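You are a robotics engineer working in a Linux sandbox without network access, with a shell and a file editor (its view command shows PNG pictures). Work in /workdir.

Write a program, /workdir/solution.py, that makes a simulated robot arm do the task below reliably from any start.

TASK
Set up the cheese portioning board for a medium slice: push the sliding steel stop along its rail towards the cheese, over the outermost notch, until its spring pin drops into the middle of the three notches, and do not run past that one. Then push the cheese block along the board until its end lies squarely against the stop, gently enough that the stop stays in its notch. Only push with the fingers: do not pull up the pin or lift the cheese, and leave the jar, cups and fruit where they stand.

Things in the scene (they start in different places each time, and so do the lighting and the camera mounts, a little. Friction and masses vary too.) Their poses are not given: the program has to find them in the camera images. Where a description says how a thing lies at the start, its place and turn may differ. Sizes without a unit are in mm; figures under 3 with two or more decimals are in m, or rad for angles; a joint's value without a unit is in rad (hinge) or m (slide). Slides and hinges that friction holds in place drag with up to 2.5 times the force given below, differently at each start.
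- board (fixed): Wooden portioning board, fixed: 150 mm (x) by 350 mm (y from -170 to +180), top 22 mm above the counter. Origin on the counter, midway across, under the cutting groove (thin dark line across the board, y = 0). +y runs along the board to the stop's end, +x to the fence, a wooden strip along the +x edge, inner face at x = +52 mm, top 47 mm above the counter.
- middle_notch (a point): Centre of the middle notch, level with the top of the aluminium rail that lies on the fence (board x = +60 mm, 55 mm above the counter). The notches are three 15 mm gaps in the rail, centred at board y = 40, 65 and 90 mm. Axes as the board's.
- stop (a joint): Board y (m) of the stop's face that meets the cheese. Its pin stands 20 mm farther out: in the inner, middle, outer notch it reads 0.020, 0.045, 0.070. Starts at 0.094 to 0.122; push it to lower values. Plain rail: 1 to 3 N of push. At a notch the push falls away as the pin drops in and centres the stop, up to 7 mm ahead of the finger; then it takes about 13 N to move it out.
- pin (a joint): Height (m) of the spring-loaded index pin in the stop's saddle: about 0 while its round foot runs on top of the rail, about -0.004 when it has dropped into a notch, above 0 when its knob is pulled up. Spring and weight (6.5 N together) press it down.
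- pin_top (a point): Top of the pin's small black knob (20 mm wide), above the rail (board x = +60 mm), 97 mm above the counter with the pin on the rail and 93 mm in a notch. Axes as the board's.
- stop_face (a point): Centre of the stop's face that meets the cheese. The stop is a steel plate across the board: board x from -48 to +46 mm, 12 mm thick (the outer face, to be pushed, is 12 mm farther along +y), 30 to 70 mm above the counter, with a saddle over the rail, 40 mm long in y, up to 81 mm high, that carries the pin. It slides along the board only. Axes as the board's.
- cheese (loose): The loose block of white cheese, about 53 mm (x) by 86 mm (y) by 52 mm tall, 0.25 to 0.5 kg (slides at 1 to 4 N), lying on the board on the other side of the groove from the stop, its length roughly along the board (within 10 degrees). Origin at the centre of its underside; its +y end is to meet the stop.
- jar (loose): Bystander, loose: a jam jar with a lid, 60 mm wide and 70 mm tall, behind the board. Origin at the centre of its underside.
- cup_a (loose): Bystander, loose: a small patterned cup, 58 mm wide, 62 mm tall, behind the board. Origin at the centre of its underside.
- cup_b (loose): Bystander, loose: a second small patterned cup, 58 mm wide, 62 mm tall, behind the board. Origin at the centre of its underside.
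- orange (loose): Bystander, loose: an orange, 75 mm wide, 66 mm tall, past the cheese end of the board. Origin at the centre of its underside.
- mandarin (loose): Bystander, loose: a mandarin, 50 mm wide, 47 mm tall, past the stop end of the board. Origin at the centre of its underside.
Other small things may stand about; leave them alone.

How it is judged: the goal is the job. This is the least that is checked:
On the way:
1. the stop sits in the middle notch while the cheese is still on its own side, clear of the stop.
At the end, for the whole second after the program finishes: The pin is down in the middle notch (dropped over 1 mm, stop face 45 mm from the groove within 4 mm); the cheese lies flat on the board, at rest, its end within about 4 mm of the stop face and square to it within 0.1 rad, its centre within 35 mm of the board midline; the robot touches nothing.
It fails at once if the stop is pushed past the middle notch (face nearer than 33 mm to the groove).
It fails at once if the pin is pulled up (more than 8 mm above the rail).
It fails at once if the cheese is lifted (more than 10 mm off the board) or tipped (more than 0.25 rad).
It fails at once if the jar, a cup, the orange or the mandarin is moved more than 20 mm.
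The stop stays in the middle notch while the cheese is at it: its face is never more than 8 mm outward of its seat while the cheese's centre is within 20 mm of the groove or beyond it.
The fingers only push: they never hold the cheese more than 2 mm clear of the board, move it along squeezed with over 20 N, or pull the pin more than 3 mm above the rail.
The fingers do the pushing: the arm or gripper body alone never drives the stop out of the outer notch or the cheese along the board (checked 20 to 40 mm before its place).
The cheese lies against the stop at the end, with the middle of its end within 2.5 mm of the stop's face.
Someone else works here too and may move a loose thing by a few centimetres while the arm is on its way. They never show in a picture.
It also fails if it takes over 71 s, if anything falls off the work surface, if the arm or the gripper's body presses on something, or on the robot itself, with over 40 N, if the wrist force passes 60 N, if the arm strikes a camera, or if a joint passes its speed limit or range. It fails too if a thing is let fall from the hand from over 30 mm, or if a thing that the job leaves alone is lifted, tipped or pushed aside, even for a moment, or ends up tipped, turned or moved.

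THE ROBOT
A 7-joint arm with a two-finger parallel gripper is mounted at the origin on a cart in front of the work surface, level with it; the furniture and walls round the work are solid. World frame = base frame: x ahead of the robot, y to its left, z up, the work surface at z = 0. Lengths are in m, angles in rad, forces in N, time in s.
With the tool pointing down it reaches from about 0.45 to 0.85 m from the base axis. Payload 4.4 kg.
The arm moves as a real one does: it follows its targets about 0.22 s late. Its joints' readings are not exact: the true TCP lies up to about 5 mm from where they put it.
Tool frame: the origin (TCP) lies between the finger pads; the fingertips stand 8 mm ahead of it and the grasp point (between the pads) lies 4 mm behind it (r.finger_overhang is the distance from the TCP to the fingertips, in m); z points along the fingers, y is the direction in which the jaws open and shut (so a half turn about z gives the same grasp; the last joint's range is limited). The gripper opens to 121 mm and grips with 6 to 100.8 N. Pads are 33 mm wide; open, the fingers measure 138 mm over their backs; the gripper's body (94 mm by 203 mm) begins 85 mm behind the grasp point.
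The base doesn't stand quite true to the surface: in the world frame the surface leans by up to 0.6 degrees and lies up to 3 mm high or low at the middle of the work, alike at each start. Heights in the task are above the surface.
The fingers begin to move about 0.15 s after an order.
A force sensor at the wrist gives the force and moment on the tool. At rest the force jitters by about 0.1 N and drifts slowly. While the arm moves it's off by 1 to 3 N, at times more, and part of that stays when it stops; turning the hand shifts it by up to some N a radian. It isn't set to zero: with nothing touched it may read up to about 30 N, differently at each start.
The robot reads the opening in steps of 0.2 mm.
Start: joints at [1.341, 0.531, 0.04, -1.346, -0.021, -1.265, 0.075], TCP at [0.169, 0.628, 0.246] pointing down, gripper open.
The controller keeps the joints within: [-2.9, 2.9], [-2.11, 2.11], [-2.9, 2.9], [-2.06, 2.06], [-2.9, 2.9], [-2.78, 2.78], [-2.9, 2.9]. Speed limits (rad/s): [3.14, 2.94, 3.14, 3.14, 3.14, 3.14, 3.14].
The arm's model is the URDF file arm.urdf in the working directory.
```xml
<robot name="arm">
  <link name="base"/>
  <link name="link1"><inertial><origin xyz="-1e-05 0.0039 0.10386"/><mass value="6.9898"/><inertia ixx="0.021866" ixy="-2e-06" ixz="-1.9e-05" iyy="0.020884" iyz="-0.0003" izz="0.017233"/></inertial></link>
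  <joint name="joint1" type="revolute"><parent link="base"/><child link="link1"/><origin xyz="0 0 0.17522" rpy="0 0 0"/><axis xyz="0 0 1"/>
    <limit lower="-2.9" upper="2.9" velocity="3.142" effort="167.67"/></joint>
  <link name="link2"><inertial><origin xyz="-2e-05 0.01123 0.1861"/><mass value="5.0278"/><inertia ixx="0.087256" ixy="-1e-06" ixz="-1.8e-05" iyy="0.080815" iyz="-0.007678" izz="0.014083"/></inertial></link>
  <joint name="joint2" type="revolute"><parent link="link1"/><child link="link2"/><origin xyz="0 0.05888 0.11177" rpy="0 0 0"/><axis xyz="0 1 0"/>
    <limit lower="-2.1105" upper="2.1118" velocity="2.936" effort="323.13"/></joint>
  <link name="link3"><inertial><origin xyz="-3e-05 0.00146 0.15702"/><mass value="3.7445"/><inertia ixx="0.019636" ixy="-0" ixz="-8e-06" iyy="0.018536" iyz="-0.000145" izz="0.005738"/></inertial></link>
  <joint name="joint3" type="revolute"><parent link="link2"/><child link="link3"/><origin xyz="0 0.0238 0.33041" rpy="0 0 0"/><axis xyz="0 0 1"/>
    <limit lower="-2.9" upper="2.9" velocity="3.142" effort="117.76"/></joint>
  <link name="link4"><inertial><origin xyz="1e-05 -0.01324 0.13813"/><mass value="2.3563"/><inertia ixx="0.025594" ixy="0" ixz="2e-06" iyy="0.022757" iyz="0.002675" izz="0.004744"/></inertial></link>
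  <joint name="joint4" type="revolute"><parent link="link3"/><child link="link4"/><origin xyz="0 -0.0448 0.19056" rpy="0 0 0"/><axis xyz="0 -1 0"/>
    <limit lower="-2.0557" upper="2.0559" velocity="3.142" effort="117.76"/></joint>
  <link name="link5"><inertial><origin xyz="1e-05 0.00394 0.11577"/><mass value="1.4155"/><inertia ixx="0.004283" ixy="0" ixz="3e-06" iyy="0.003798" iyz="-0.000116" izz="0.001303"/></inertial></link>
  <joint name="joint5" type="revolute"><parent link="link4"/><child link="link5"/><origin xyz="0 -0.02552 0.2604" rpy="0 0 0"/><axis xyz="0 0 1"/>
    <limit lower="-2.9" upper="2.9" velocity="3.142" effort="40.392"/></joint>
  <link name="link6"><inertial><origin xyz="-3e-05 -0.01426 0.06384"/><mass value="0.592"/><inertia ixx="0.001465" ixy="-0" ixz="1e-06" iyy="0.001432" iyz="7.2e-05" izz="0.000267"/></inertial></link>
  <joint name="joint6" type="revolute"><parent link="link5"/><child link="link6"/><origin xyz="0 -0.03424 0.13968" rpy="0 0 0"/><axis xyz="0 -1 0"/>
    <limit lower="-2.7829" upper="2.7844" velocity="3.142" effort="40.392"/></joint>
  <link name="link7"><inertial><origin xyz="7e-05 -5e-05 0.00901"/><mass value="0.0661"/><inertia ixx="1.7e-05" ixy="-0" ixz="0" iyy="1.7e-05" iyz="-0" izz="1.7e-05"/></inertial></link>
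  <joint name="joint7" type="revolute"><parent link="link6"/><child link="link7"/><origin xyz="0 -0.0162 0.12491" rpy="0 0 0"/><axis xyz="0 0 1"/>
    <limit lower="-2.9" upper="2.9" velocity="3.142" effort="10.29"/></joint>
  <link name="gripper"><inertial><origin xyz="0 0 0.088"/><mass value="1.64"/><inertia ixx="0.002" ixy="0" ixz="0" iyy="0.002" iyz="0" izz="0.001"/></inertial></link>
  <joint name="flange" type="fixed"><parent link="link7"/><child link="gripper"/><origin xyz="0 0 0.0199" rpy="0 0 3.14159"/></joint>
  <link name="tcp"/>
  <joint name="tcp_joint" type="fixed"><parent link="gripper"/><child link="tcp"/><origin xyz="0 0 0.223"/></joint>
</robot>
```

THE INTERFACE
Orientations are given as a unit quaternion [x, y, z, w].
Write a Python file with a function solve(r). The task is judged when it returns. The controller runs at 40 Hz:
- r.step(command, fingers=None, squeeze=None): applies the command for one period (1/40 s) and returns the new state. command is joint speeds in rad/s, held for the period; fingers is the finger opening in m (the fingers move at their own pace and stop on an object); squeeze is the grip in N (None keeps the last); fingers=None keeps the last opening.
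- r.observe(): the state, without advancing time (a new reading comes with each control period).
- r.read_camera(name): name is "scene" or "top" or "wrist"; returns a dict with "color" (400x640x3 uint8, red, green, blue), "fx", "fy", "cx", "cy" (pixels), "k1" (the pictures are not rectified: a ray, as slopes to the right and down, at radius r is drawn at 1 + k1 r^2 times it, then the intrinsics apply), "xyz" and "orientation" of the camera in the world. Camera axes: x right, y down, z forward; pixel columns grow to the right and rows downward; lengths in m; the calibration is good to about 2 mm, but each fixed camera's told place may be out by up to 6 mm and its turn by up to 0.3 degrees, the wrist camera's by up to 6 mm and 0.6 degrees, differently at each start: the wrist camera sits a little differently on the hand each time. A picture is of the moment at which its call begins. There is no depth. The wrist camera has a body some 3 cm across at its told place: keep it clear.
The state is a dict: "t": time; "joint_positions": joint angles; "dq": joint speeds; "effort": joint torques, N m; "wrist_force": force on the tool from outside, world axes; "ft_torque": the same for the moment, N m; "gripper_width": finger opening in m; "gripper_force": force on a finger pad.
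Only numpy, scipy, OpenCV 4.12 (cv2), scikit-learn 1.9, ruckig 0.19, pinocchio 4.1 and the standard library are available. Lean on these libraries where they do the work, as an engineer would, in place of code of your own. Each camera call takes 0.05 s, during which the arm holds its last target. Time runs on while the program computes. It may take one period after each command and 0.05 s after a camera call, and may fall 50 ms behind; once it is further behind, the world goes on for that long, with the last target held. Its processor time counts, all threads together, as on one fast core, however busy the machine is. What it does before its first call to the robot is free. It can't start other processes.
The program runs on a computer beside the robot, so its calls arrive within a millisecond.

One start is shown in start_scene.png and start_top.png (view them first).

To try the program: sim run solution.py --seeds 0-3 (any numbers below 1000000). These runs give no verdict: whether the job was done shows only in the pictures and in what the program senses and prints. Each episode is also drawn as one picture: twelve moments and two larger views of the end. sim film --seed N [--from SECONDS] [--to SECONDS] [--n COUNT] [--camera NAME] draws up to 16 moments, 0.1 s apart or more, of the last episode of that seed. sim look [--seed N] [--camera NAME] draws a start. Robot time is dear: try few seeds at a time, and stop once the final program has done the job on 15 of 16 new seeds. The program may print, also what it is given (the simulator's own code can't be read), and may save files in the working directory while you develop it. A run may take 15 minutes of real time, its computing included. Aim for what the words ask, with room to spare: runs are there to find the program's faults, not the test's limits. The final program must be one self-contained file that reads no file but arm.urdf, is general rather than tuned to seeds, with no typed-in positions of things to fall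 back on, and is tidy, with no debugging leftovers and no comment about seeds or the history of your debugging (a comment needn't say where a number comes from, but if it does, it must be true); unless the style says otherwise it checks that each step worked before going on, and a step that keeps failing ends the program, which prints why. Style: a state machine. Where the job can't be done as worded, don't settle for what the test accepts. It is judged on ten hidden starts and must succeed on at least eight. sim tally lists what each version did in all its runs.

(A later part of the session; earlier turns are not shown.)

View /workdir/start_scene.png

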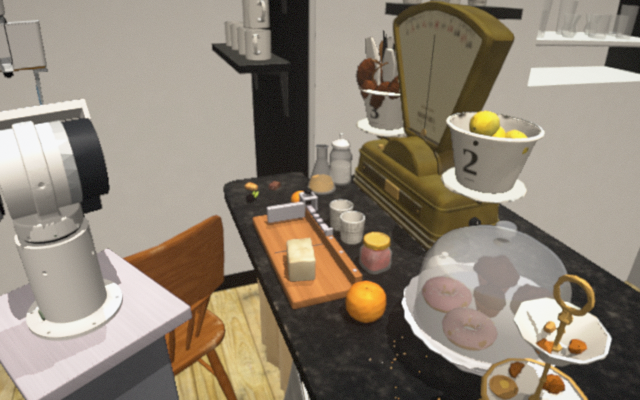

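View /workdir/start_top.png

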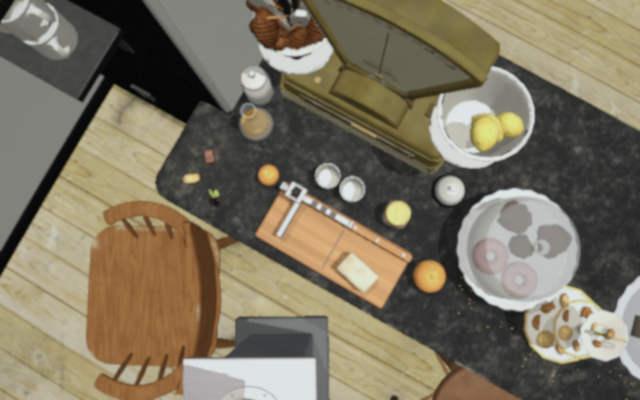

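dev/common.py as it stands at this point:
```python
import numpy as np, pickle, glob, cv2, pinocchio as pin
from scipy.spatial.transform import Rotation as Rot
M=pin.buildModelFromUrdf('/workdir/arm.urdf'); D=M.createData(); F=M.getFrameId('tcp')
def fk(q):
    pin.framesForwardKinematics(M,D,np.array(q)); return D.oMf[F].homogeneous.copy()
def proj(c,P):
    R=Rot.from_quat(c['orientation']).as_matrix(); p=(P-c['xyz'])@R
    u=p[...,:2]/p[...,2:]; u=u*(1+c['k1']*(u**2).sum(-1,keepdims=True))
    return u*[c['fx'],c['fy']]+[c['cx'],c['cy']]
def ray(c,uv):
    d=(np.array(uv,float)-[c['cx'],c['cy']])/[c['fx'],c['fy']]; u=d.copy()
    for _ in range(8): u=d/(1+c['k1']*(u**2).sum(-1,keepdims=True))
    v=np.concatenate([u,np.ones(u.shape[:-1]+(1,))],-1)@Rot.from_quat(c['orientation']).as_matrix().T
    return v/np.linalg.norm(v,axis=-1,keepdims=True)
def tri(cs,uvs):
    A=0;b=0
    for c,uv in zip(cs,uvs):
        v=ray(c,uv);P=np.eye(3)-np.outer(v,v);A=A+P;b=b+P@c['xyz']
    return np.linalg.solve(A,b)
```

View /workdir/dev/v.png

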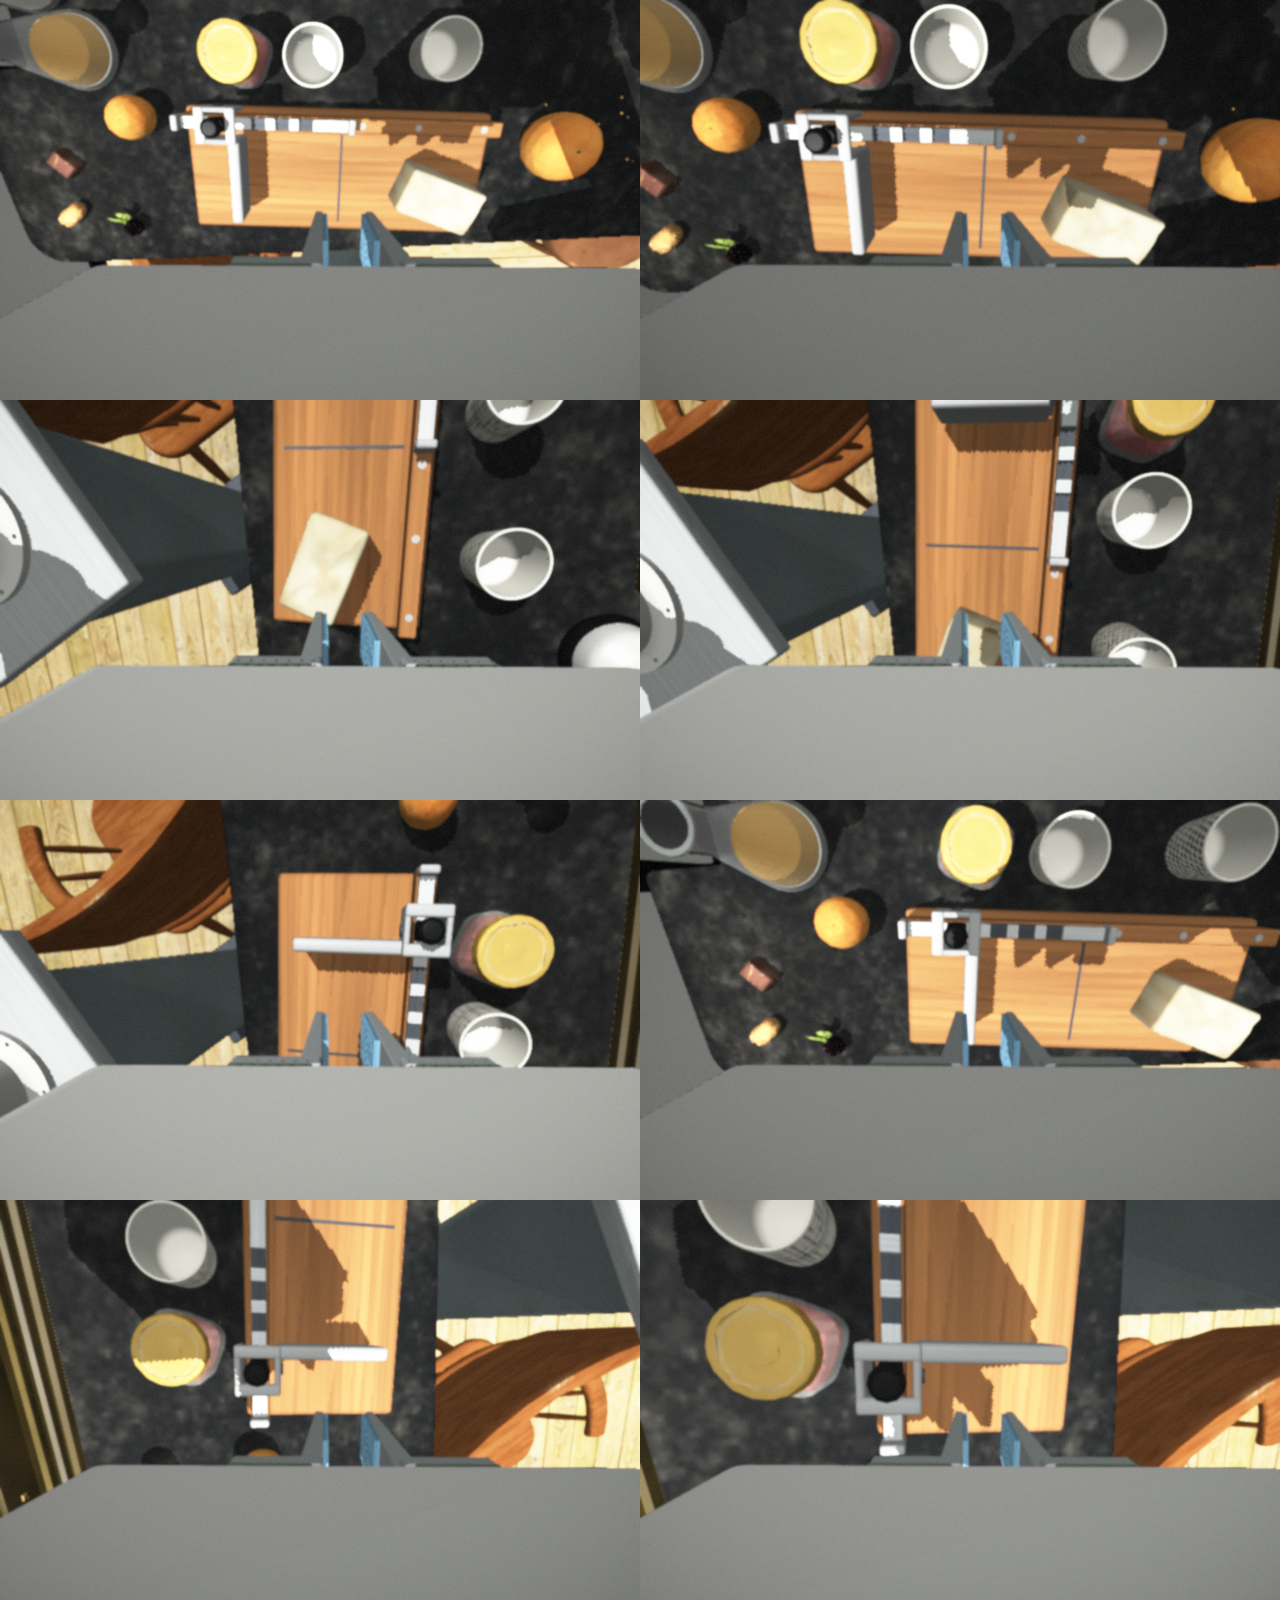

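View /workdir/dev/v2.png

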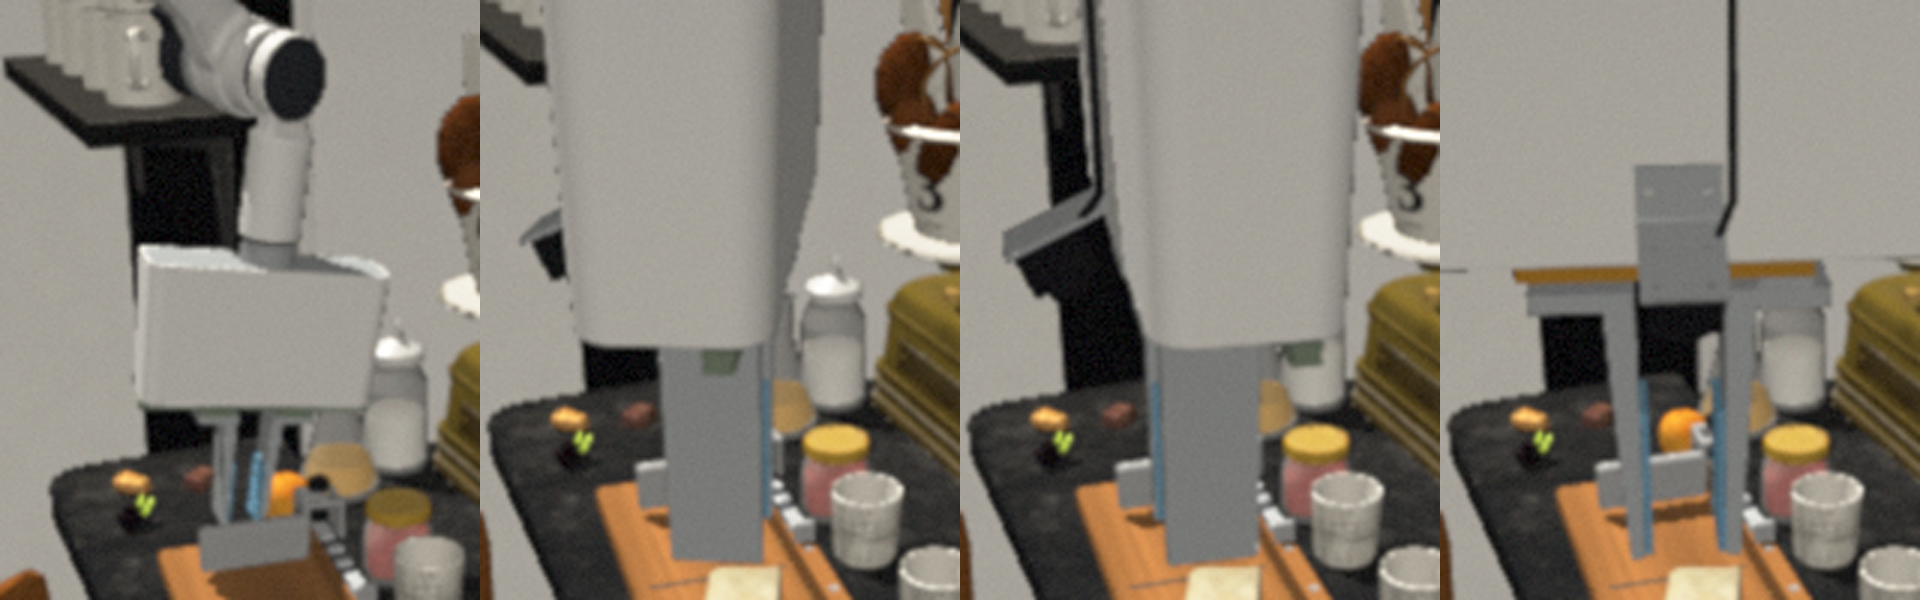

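```bash
cd /workdir; for s in $(seq 4 23); do sim look --seed $s --camera top; done | awk '{print $2}' > dev/looks.txt; cd dev; cat > e.py <<'E'
from common import *
ims=[cv2.resize(cv2.imread(f.strip())[130:330,215:465],None,fx=1.6,fy=1.6,interpolation=cv2.INTER_CUBIC) for f in open('looks.txt')]
cv2.imwrite('v.png',np.vstack([np.hstack(ims[i:i+4]) for i in range(0,20,4)]))
B,out,log=pickle.load(open(sorted(glob.glob('p1_*'))[-1],'rb'))
for q,s in log[200:760:8]: print(round(s['t'],2),(s['wrist_force']-log[0][1]['wrist_force']).round(1),((fk(q)-fk(s['joint_positions']))[:3,3]*1e3).round(1))
E
python e.py; python -c "import matplotlib"
```

View /workdir/dev/v.png

```text
6.42 [-0.2  0.2 -0.1] [-5.  -7.6  0.2]
6.62 [-0.4 -0.7 -0.7] [ -9.7 -14.9   0.7]
6.82 [1.3 0.6 0.5] [-11.  -16.8   0.7]
7.02 [ 0.3  0.2 -0.1] [-11.2 -17.    0.7]
7.22 [ 0.   0.2 -0.2] [-11.2 -17.    0.7]
7.42 [-0.  -0.6 -0.3] [-11.2 -17.    0.7]
7.62 [ 0.2 -0.6  0.7] [-11.3 -17.    0.6]
7.82 [-0.9 -0.2  0.6] [ -9.7 -15.5   0.4]
8.02 [-0.5 -0.3  0.4] [-4.8 -8.5  0.5]
8.22 [-0.5 -0.3 -0.1] [-0.6 -2.1  0.5]
8.42 [-0.  -0.  -0.1] [-0.  -0.4  0.2]
8.62 [-0.2 -0.1 -0.2] [-0.1 -0.1  0. ]
8.97 [-0.  -0.  -0.2] [ 0.1  0.1 -0. ]
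9.17 [-0.2 -0.2 -0.2] [ 3.4  5.1 -0. ]
9.37 [-0.4 -0.5 -0. ] [11.5 17.9  0.1]
9.57 [ 0.5 -0.6 -0.3] [16.7 24.6  0.1]
9.77 [ 0.1 -0.4 -0.6] [13.9 21.  -0.1]
9.97 [-0.1 -0.   0.5] [6.6 8.9 0.1]
10.17 [0.  0.1 0. ] [ 1.   1.7 -0.3]
10.37 [-0.3 -0.1 -0. ] [ 0.3  0.7 -0.1]
10.57 [-0.2 -0.2 -0.2] [ 0.2  0.5 -0. ]
10.92 [-0.3 -0.3 -0. ] [ 0.3  0.5 -0. ]
11.12 [-0.8 -0.3  0. ] [ 5.   7.4 -0. ]
11.32 [-1.1 -0.7  0. ] [13.1 19.6 -0. ]
11.52 [-0.1 -0.4 -0.6] [16.6 25.1 -0.1]
11.72 [0.2 0.6 0.3] [16.  24.2 -0. ]
11.92 [0.1 0.6 0.2] [ 9.6 14.6  0. ]
12.12 [ 0.3  0.4 -0.6] [2.5 3.7 0.1]
12.32 [-0.3 -0.1  0. ] [ 0.5  0.9 -0. ]
12.52 [-0.2 -0.3 -0.1] [ 0.2  0.6 -0.1]
12.87 [-0.3  0.   0.2] [ 0.1  0.2 -0. ]
13.07 [-0.2 -0.2 -0.3] [0.5 0.9 0.3]
13.27 [-0.2  0.6 -0.2] [2.2 3.3 1.6]
13.47 [-0.1 -0.1  0.2] [3.6 5.2 2.7]
13.67 [-0.3 -0.6  0.1] [3.9 5.6 3.1]
13.87 [-0.5 -0.4 -1. ] [3.9 5.6 3.3]
14.07 [ 0.2 -0.4  0.2] [4.  5.6 3.4]
14.27 [-0.8  0.5 -0.2] [4.  5.6 3.5]
14.47 [-0.9 -0.4 -0. ] [4.  5.6 3.4]
14.67 [-0.   0.7  0.8] [3.2 4.6 2.8]
14.87 [-0.2 -0.1 -0.3] [1.4 2.  1.4]
15.07 [-0.7 -0.   0.3] [0.3 0.4 0.6]
15.27 [-0.6 -0.1 -0.1] [0.2 0.1 0.4]
15.47 [-0.5 -0.1  0.1] [0.  0.1 0.1]
15.82 [-0.4  0.1  0. ] [ 0.   0.2 -0. ]
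16.02 [-0.4 -0.6  0.3] [ 1.2  1.8 -0.9]
16.22 [-0.7 -0.4  0.1] [ 3.5  4.9 -2.8]
16.42 [-0.3 -0.4  0.4] [ 4.7  6.3 -3.4]
16.62 [-1.   0.1 -0.5] [ 4.9  6.5 -3.5]
16.82 [-1.2 -0.4  0.4] [ 4.9  6.6 -3.5]
17.02 [0.3 0.  0.3] [ 4.9  6.6 -3.5]
17.22 [-0.7  0.5 -0.2] [ 4.9  6.6 -3.5]
17.42 [-0.4  0.5  0.1] [ 4.8  6.4 -3.4]
17.62 [-0.2 -0.1  0.8] [ 3.4  4.2 -2.5]
17.82 [ 0.   0.2 -0. ] [ 1.3  1.1 -1.3]
18.02 [-0.6 -0.2  0.3] [ 0.3  0.1 -0.6]
18.22 [-0.4  0.3  0.2] [ 0.1  0.1 -0.2]
18.42 [-0.6 -0.   0.1] [ 0.   0.1 -0.1]
18.77 [-0.3  0.3  0.2] [ 0.   0.2 -2.1]
18.97 [-0.2  0.6  0.5] [ -0.7   0.9 -14.8]
19.17 [-0.7  0.3  1. ] [  0.3   1.5 -26.5]
19.37 [-0.4  0.5 -0.3] [  0.8   1.3 -23.3]
19.57 [-0.3  0.1 -0.8] [ 0.8  0.5 -9.4]
19.77 [-0.2  0.3 -0. ] [ 0.1  0.1 -1.6]
19.97 [-0.5  0.3 -0.1] [-0.3  0.  -0.7]
20.17 [-0.5  0.  -0. ] [-0.2  0.  -0.3]
20.52 [-0.5  0.1  0. ] [-0.1  0.   0.7]
20.72 [-0.2  0.5 -0.8] [ 0.5 -0.1 11.5]
20.92 [-0.3  0.2 -0.4] [ 0.7 -0.4 25.6]
21.12 [-0.7  0.3  0.2] [-0.2 -0.1 30.1]
Traceback (most recent call last):
  File "<string>", line 1, in <module>
    import matplotlib
ModuleNotFoundError: No module named 'matplotlib'
```

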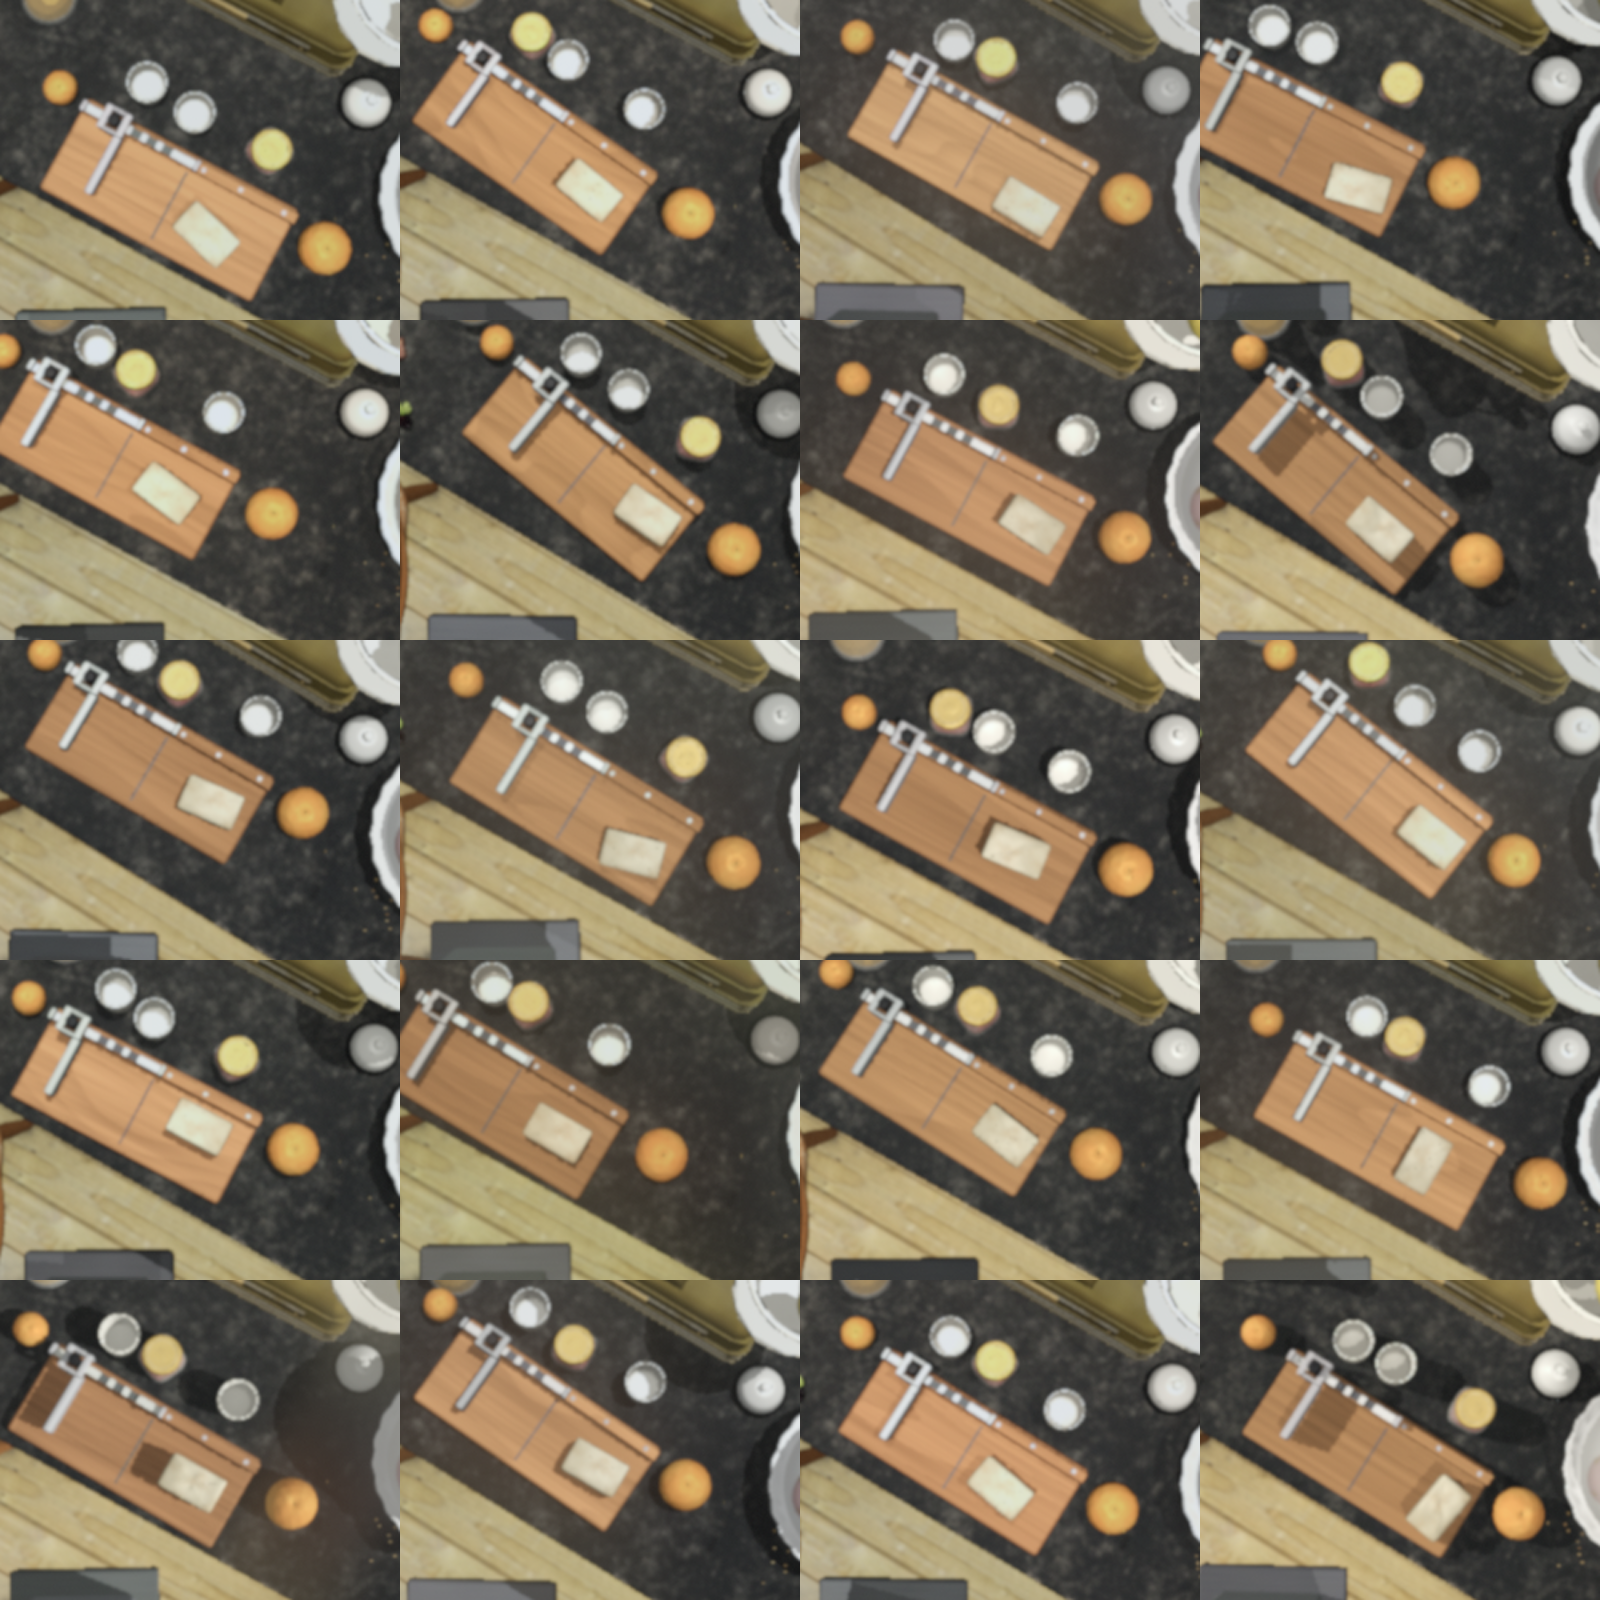

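```bash
cd /workdir; for s in $(seq 24 71); do sim look --seed $s --camera top; done | awk '{print $2}' > dev/looks2.txt; cd dev; cat > e.py <<'E'
from common import *
ims=[cv2.resize(cv2.imread(f.strip())[170:330,290:465],None,fx=1.3,fy=1.3,interpolation=cv2.INTER_CUBIC) for f in open('looks2.txt')]
for i,im in enumerate(ims): cv2.putText(im,str(24+i),(3,15),0,.5,(0,0,255),2)
cv2.imwrite('v.png',np.vstack([np.hstack(ims[i:i+8]) for i in range(0,48,8)]))
B,out,log=pickle.load(open(sorted(glob.glob('p1_*'))[-1],'rb'))
a=out[2][2]['wrist']['color'][90:250,250:410];b=out[1][2]['wrist']['color'][140:300,380:540];c=out[0][2]['scene']['color'][220:300,275:355]
cv2.imwrite('v2.png',np.hstack([cv2.resize(x,(640,640),interpolation=cv2.INTER_CUBIC) for x in (a,b,c)])[...,::-1])
E
python e.py
```

View /workdir/dev/v.png

View /workdir/dev/v2.png

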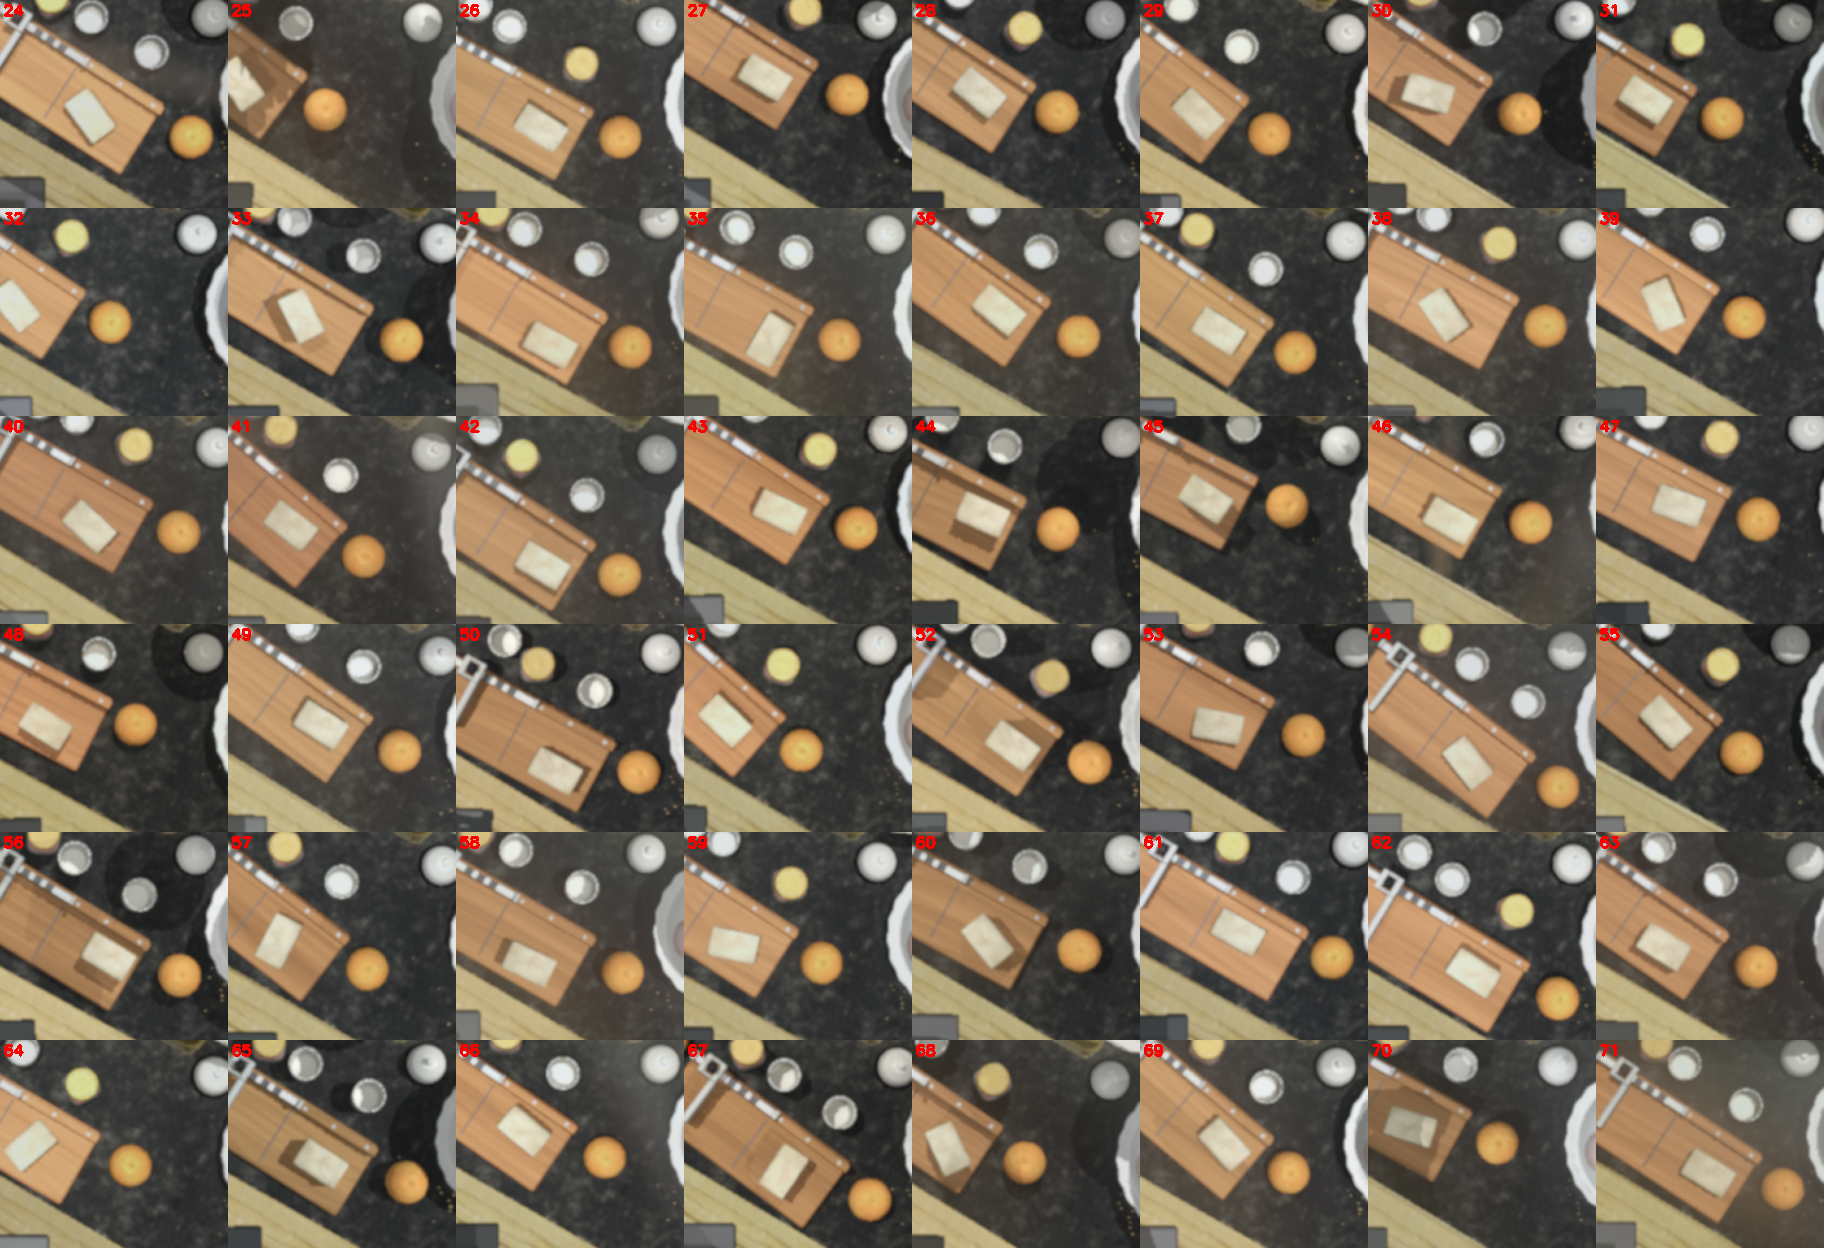

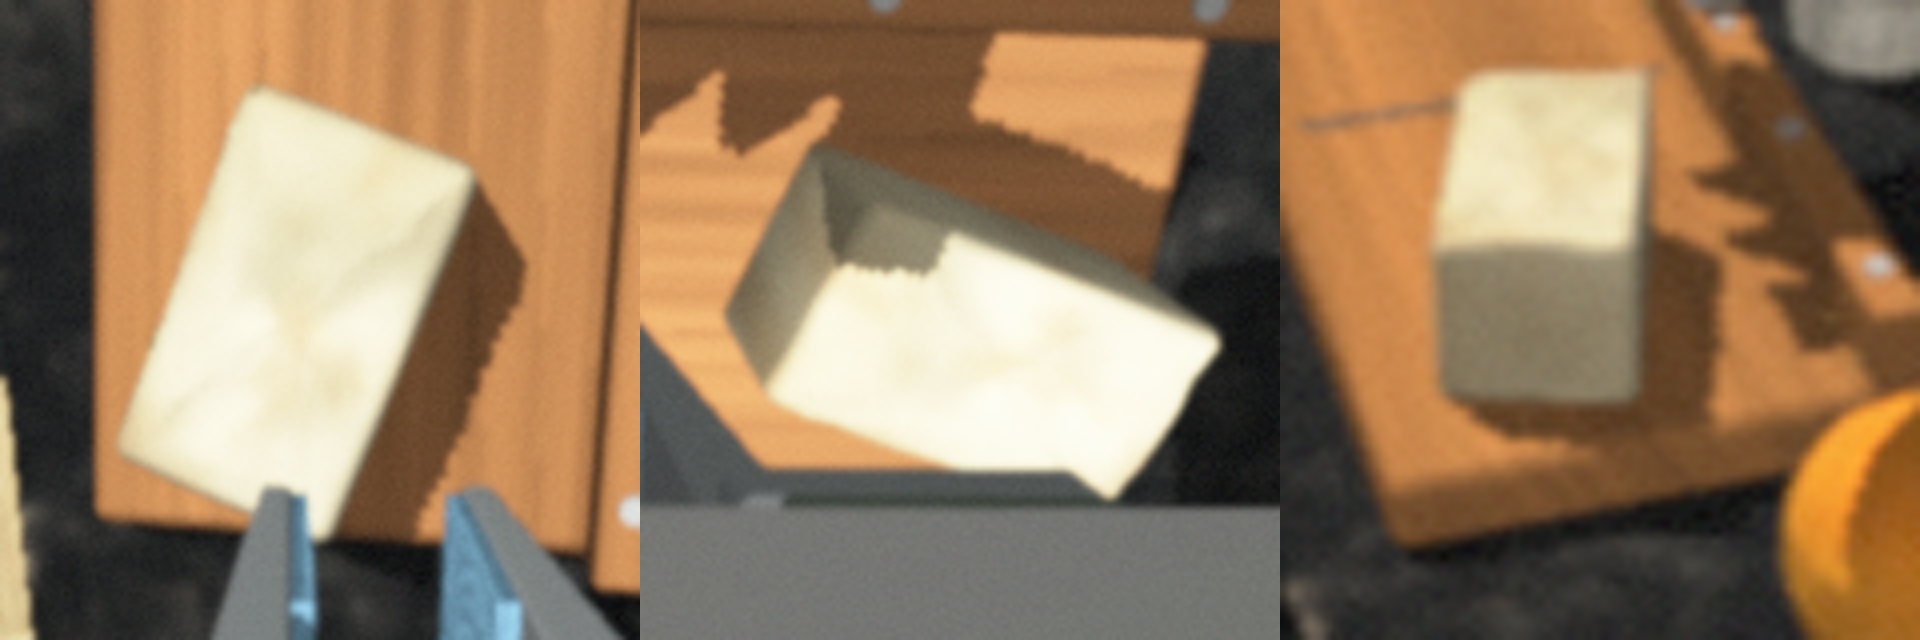

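```bash
cd /workdir/dev; cat > f.py <<'E'
from common import *
files=[f.strip() for f in list(open('looks.txt'))+list(open('looks2.txt'))]
tiles=[];P=[];info=[]
for i,f in enumerate(files):
    im=cv2.imread(f)[...,::-1].astype('f4');im=cv2.GaussianBlur(im,(0,0),.7);R,G,Bl=im.transpose(2,0,1)
    wood=((G/(R+1)<.85)&(R-Bl>25)&(G/(R+1)>.5)).astype('u1');wood[:130]=0;wood[330:]=0;wood[:,:225]=0;wood[:,460:]=0
    n,l,st,_=cv2.connectedComponentsWithStats(cv2.morphologyEx(wood,cv2.MORPH_OPEN,np.ones((3,3))));k=1+st[1:,4].argmax()
    hull=cv2.convexHull(np.argwhere(l==k)[:,::-1].astype('i4'));bm=cv2.fillConvexPoly(np.zeros_like(wood),hull,1)
    rb=cv2.minAreaRect(hull);ba=rb[2] if rb[1][0]>rb[1][1] else rb[2]-90
    ch=((G/(R+1)>.87)&(bm>0)&(R>90)).astype('u1');ch=cv2.morphologyEx(ch,cv2.MORPH_OPEN,np.ones((13,13)))
    ch=cv2.dilate(ch,np.ones((9,9)))&((G/(R+1)>.87)&(R>90))
    n,l,st,_=cv2.connectedComponentsWithStats(ch.astype('u1'));k=1+st[1:,4].argmax()
    c,wh,a=cv2.minAreaRect(np.argwhere(l==k)[:,::-1].astype('f4'))
    if wh[0]<wh[1]:a-=90
    rel=(a-ba+60)%180-60;a=np.radians(ba+rel)
    u,v=np.meshgrid(np.linspace(-9,9,18),np.linspace(-16,16,32))
    X=c[0]+v*np.cos(a)+u*np.sin(a);Y=c[1]+v*np.sin(a)-u*np.cos(a)
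    p=cv2.remap(im,X.astype('f4'),Y.astype('f4'),cv2.INTER_LINEAR);q=np.log(p[...,2]/p[...,0]);q=q-q.mean()
    P.append(q[2:-2,2:-2]-q[2:-2,2:-2].mean());info.append((i+4,-rel))
    t=cv2.resize(np.clip(128+q*2500,0,255).astype('u1'),None,fx=6,fy=6,interpolation=cv2.INTER_CUBIC);cv2.putText(t,'%d:%d'%info[-1],(0,12),0,.5,255,2);tiles.append(cv2.copyMakeBorder(t,2,2,2,2,0))
P=np.array(P);A=P-P[:,::-1,::-1];m=np.median(A[[abs(x[1])<15 for x in info]],0)
for x,a in zip(info,A):print(x[0],round(x[1]),round(float((a*m).sum()/np.linalg.norm(a)/np.linalg.norm(m)),2),end=' | ')
cv2.imwrite('v.png',np.vstack([np.hstack(tiles[i:i+17]) for i in range(0,68,17)]))
print()
from scipy.optimize import minimize
for q3 in (0,.3,.6,-.3,-.6,-1,1):
    def cons(q):
        T=fk(q);return np.r_[T[0,2],T[1,2],T[2,3]-.05,q[2]-q3,q[0],q[6]]
    r=minimize(lambda q:np.hypot(*fk(q)[:2,3]),[0,.5,q3,-2,0,-.6,0],constraints={'type':'eq','fun':cons},bounds=[(-3,3)]*3+[(-2.03,2.03)]+[(-3,3)]*3)
    print(q3,round(r.fun,4),r.x.round(2))
E
python f.py
```

View /workdir/dev/v.png

```text
4 -17 0.95 | 5 -5 0.95 | 6 -3 0.95 | 7 10 -0.98 | 8 -9 -0.93 | 9 4 0.96 | 10 -6 -0.99 | 11 -2 0.99 | 12 6 0.99 | 13 17 0.99 | 14 7 -0.99 | 15 -1 0.96 | 16 1 -0.95 | 17 0 0.99 | 18 -6 1.0 | 19 -92 -0.98 | 20 2 0.97 | 21 5 1.0 | 22 -9 0.95 | 23 -98 -0.97 | 24 -20 -0.95 | 25 -18 -0.98 | 26 -4 0.99 | 27 1 0.99 | 28 -6 0.99 | 29 -7 1.0 | 30 15 -0.99 | 31 -2 0.96 | 32 -18 -0.94 | 33 -32 -0.95 | 34 1 0.96 | 35 -92 -0.98 | 36 -4 0.96 | 37 2 0.97 | 38 -26 -0.94 | 39 -35 0.96 | 40 -13 0.99 | 41 3 1.0 | 42 2 0.96 | 43 7 0.96 | 44 3 0.99 | 45 -6 0.99 | 46 1 0.93 | 47 7 0.99 | 48 -5 -0.98 | 49 3 0.99 | 50 -1 0.99 | 51 -4 0.95 | 52 -2 0.99 | 53 18 0.99 | 54 -15 -0.95 | 55 -5 0.99 | 56 0 0.99 | 57 -79 -0.99 | 58 3 0.99 | 59 21 0.97 | 60 -23 -0.99 | 61 1 0.98 | 62 -2 -0.95 | 63 3 -0.99 | 64 -110 0.94 | 65 -1 0.99 | 66 -5 -0.95 | 67 -87 0.99 | 68 -29 -0.98 | 69 -9 0.99 | 70 12 -0.86 | 71 1 0.99 | 
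0 0.4807 [ 0.    0.5   0.   -2.03  0.   -0.61  0.  ]
0.3 0.5105 [ 0.    0.49  0.3  -2.03 -0.23 -0.65  0.  ]
0.6 0.5376 [ 0.    0.52  0.6  -2.03 -0.44 -0.72  0.  ]
-0.3 0.4498 [ 0.    0.54 -0.3  -2.03  0.27 -0.61  0.  ]
-0.6 0.4206 [ 0.    0.62 -0.6  -2.03  0.57 -0.66  0.  ]
-1 0.3909 [ 0.    0.84 -1.   -2.03  0.97 -0.85  0.  ]
1 0.5673 [ 0.    0.62  1.   -2.03 -0.7  -0.87  0.  ]
```

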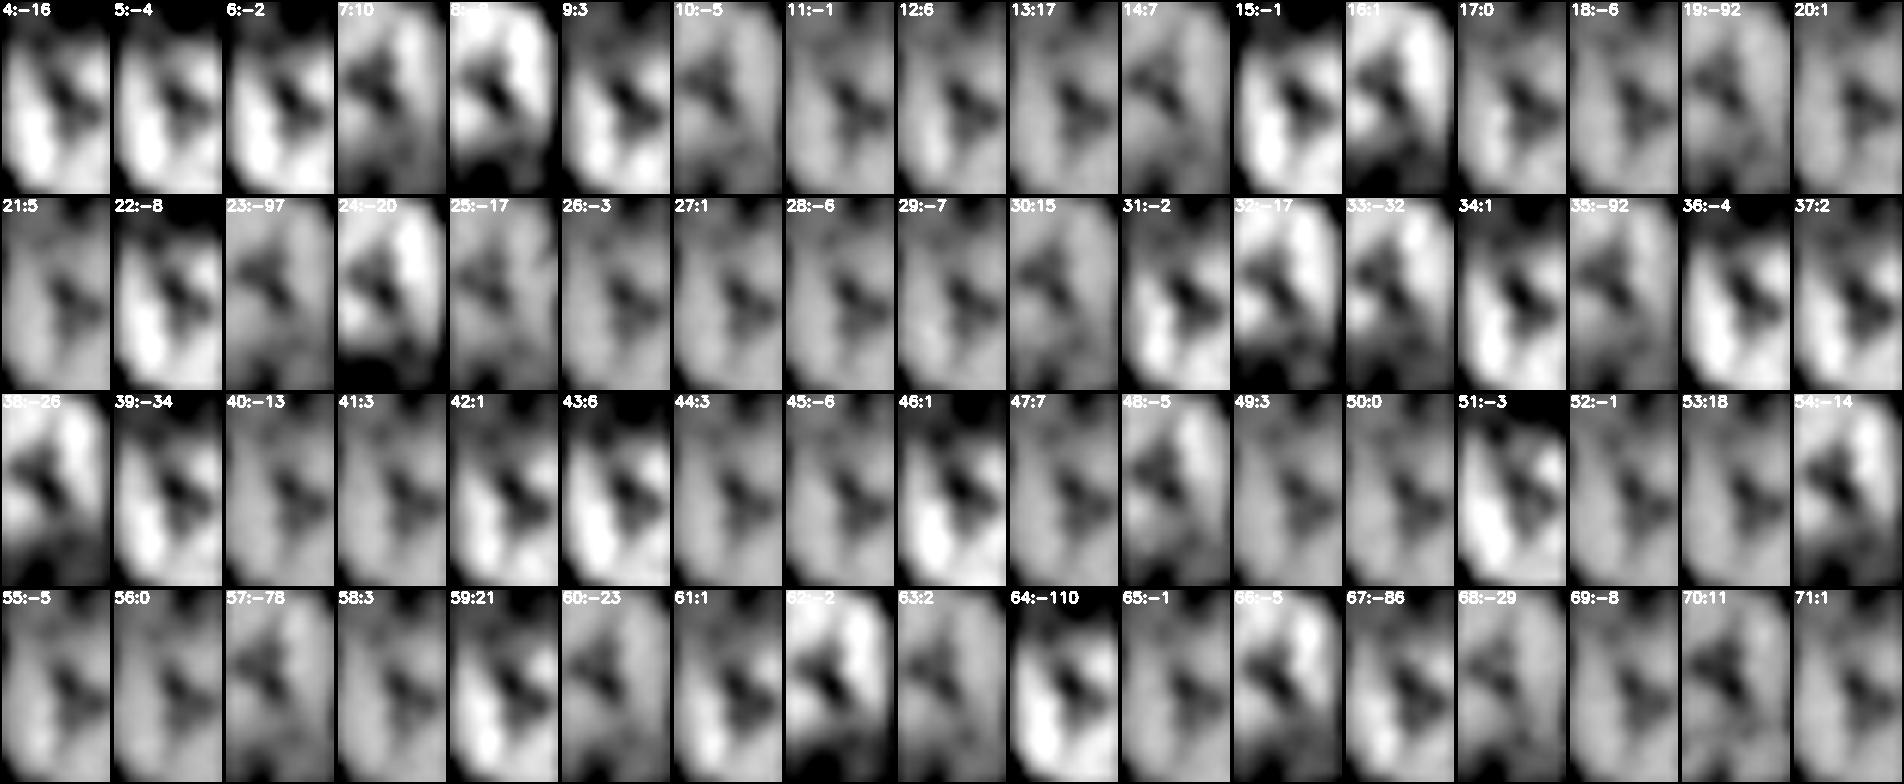

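```bash
cd /workdir/dev; cat > g.py <<'E'
from common import *
B,out,log=pickle.load(open(sorted(glob.glob('p1_*'))[-1],'rb'))
rows=[]
for im in [out[i][2]['wrist']['color'] for i in (1,2,6)]+[cv2.imread('../pics/'+f)[100:370,:,::-1] for f in (open('looks2.txt').readlines()[1].strip().split('/')[-1],)]:
    f=cv2.GaussianBlur(im[:270].astype('f4'),(0,0),.8);R,G,Bl=f.transpose(2,0,1)
    rows.append(np.hstack([im[:270,:,::-1]]+[cv2.applyColorMap(np.clip(x*255,0,255).astype('u1'),cv2.COLORMAP_TURBO) for x in ((R-Bl)/(R+15)/.8,(R-G)/(R+15)/.4)]))
cv2.imwrite('v.png',np.vstack(rows))
q=np.array([l[0] for l in log]);m=np.array([l[1]['joint_positions'] for l in log])
for i in range(0,30):print(i,round(q[i,0]-q[0,0],4),round(m[i,0]-m[0,0],4))
E
python g.py
```

View /workdir/dev/v.png

```text
0 0.0 0.0
1 0.0 -0.0
2 -0.0 -0.0
3 -0.0003 -0.0
4 -0.0008 -0.0
5 -0.002 -0.0
6 -0.0039 -0.0
7 -0.0068 -0.0
8 -0.0107 -0.0
9 -0.0159 -0.0001
10 -0.0224 -0.0004
11 -0.0301 -0.0011
12 -0.0391 -0.0024
13 -0.0493 -0.0042
14 -0.0607 -0.0068
15 -0.0734 -0.0104
16 -0.0874 -0.0148
17 -0.1026 -0.0203
18 -0.1191 -0.0269
19 -0.1368 -0.0347
20 -0.1557 -0.0436
21 -0.1759 -0.0536
22 -0.1974 -0.0648
23 -0.2198 -0.0771
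24 -0.2432 -0.0907
25 -0.2673 -0.1054
26 -0.2918 -0.1213
27 -0.3167 -0.1385
28 -0.3417 -0.1568
29 -0.3667 -0.1762
```

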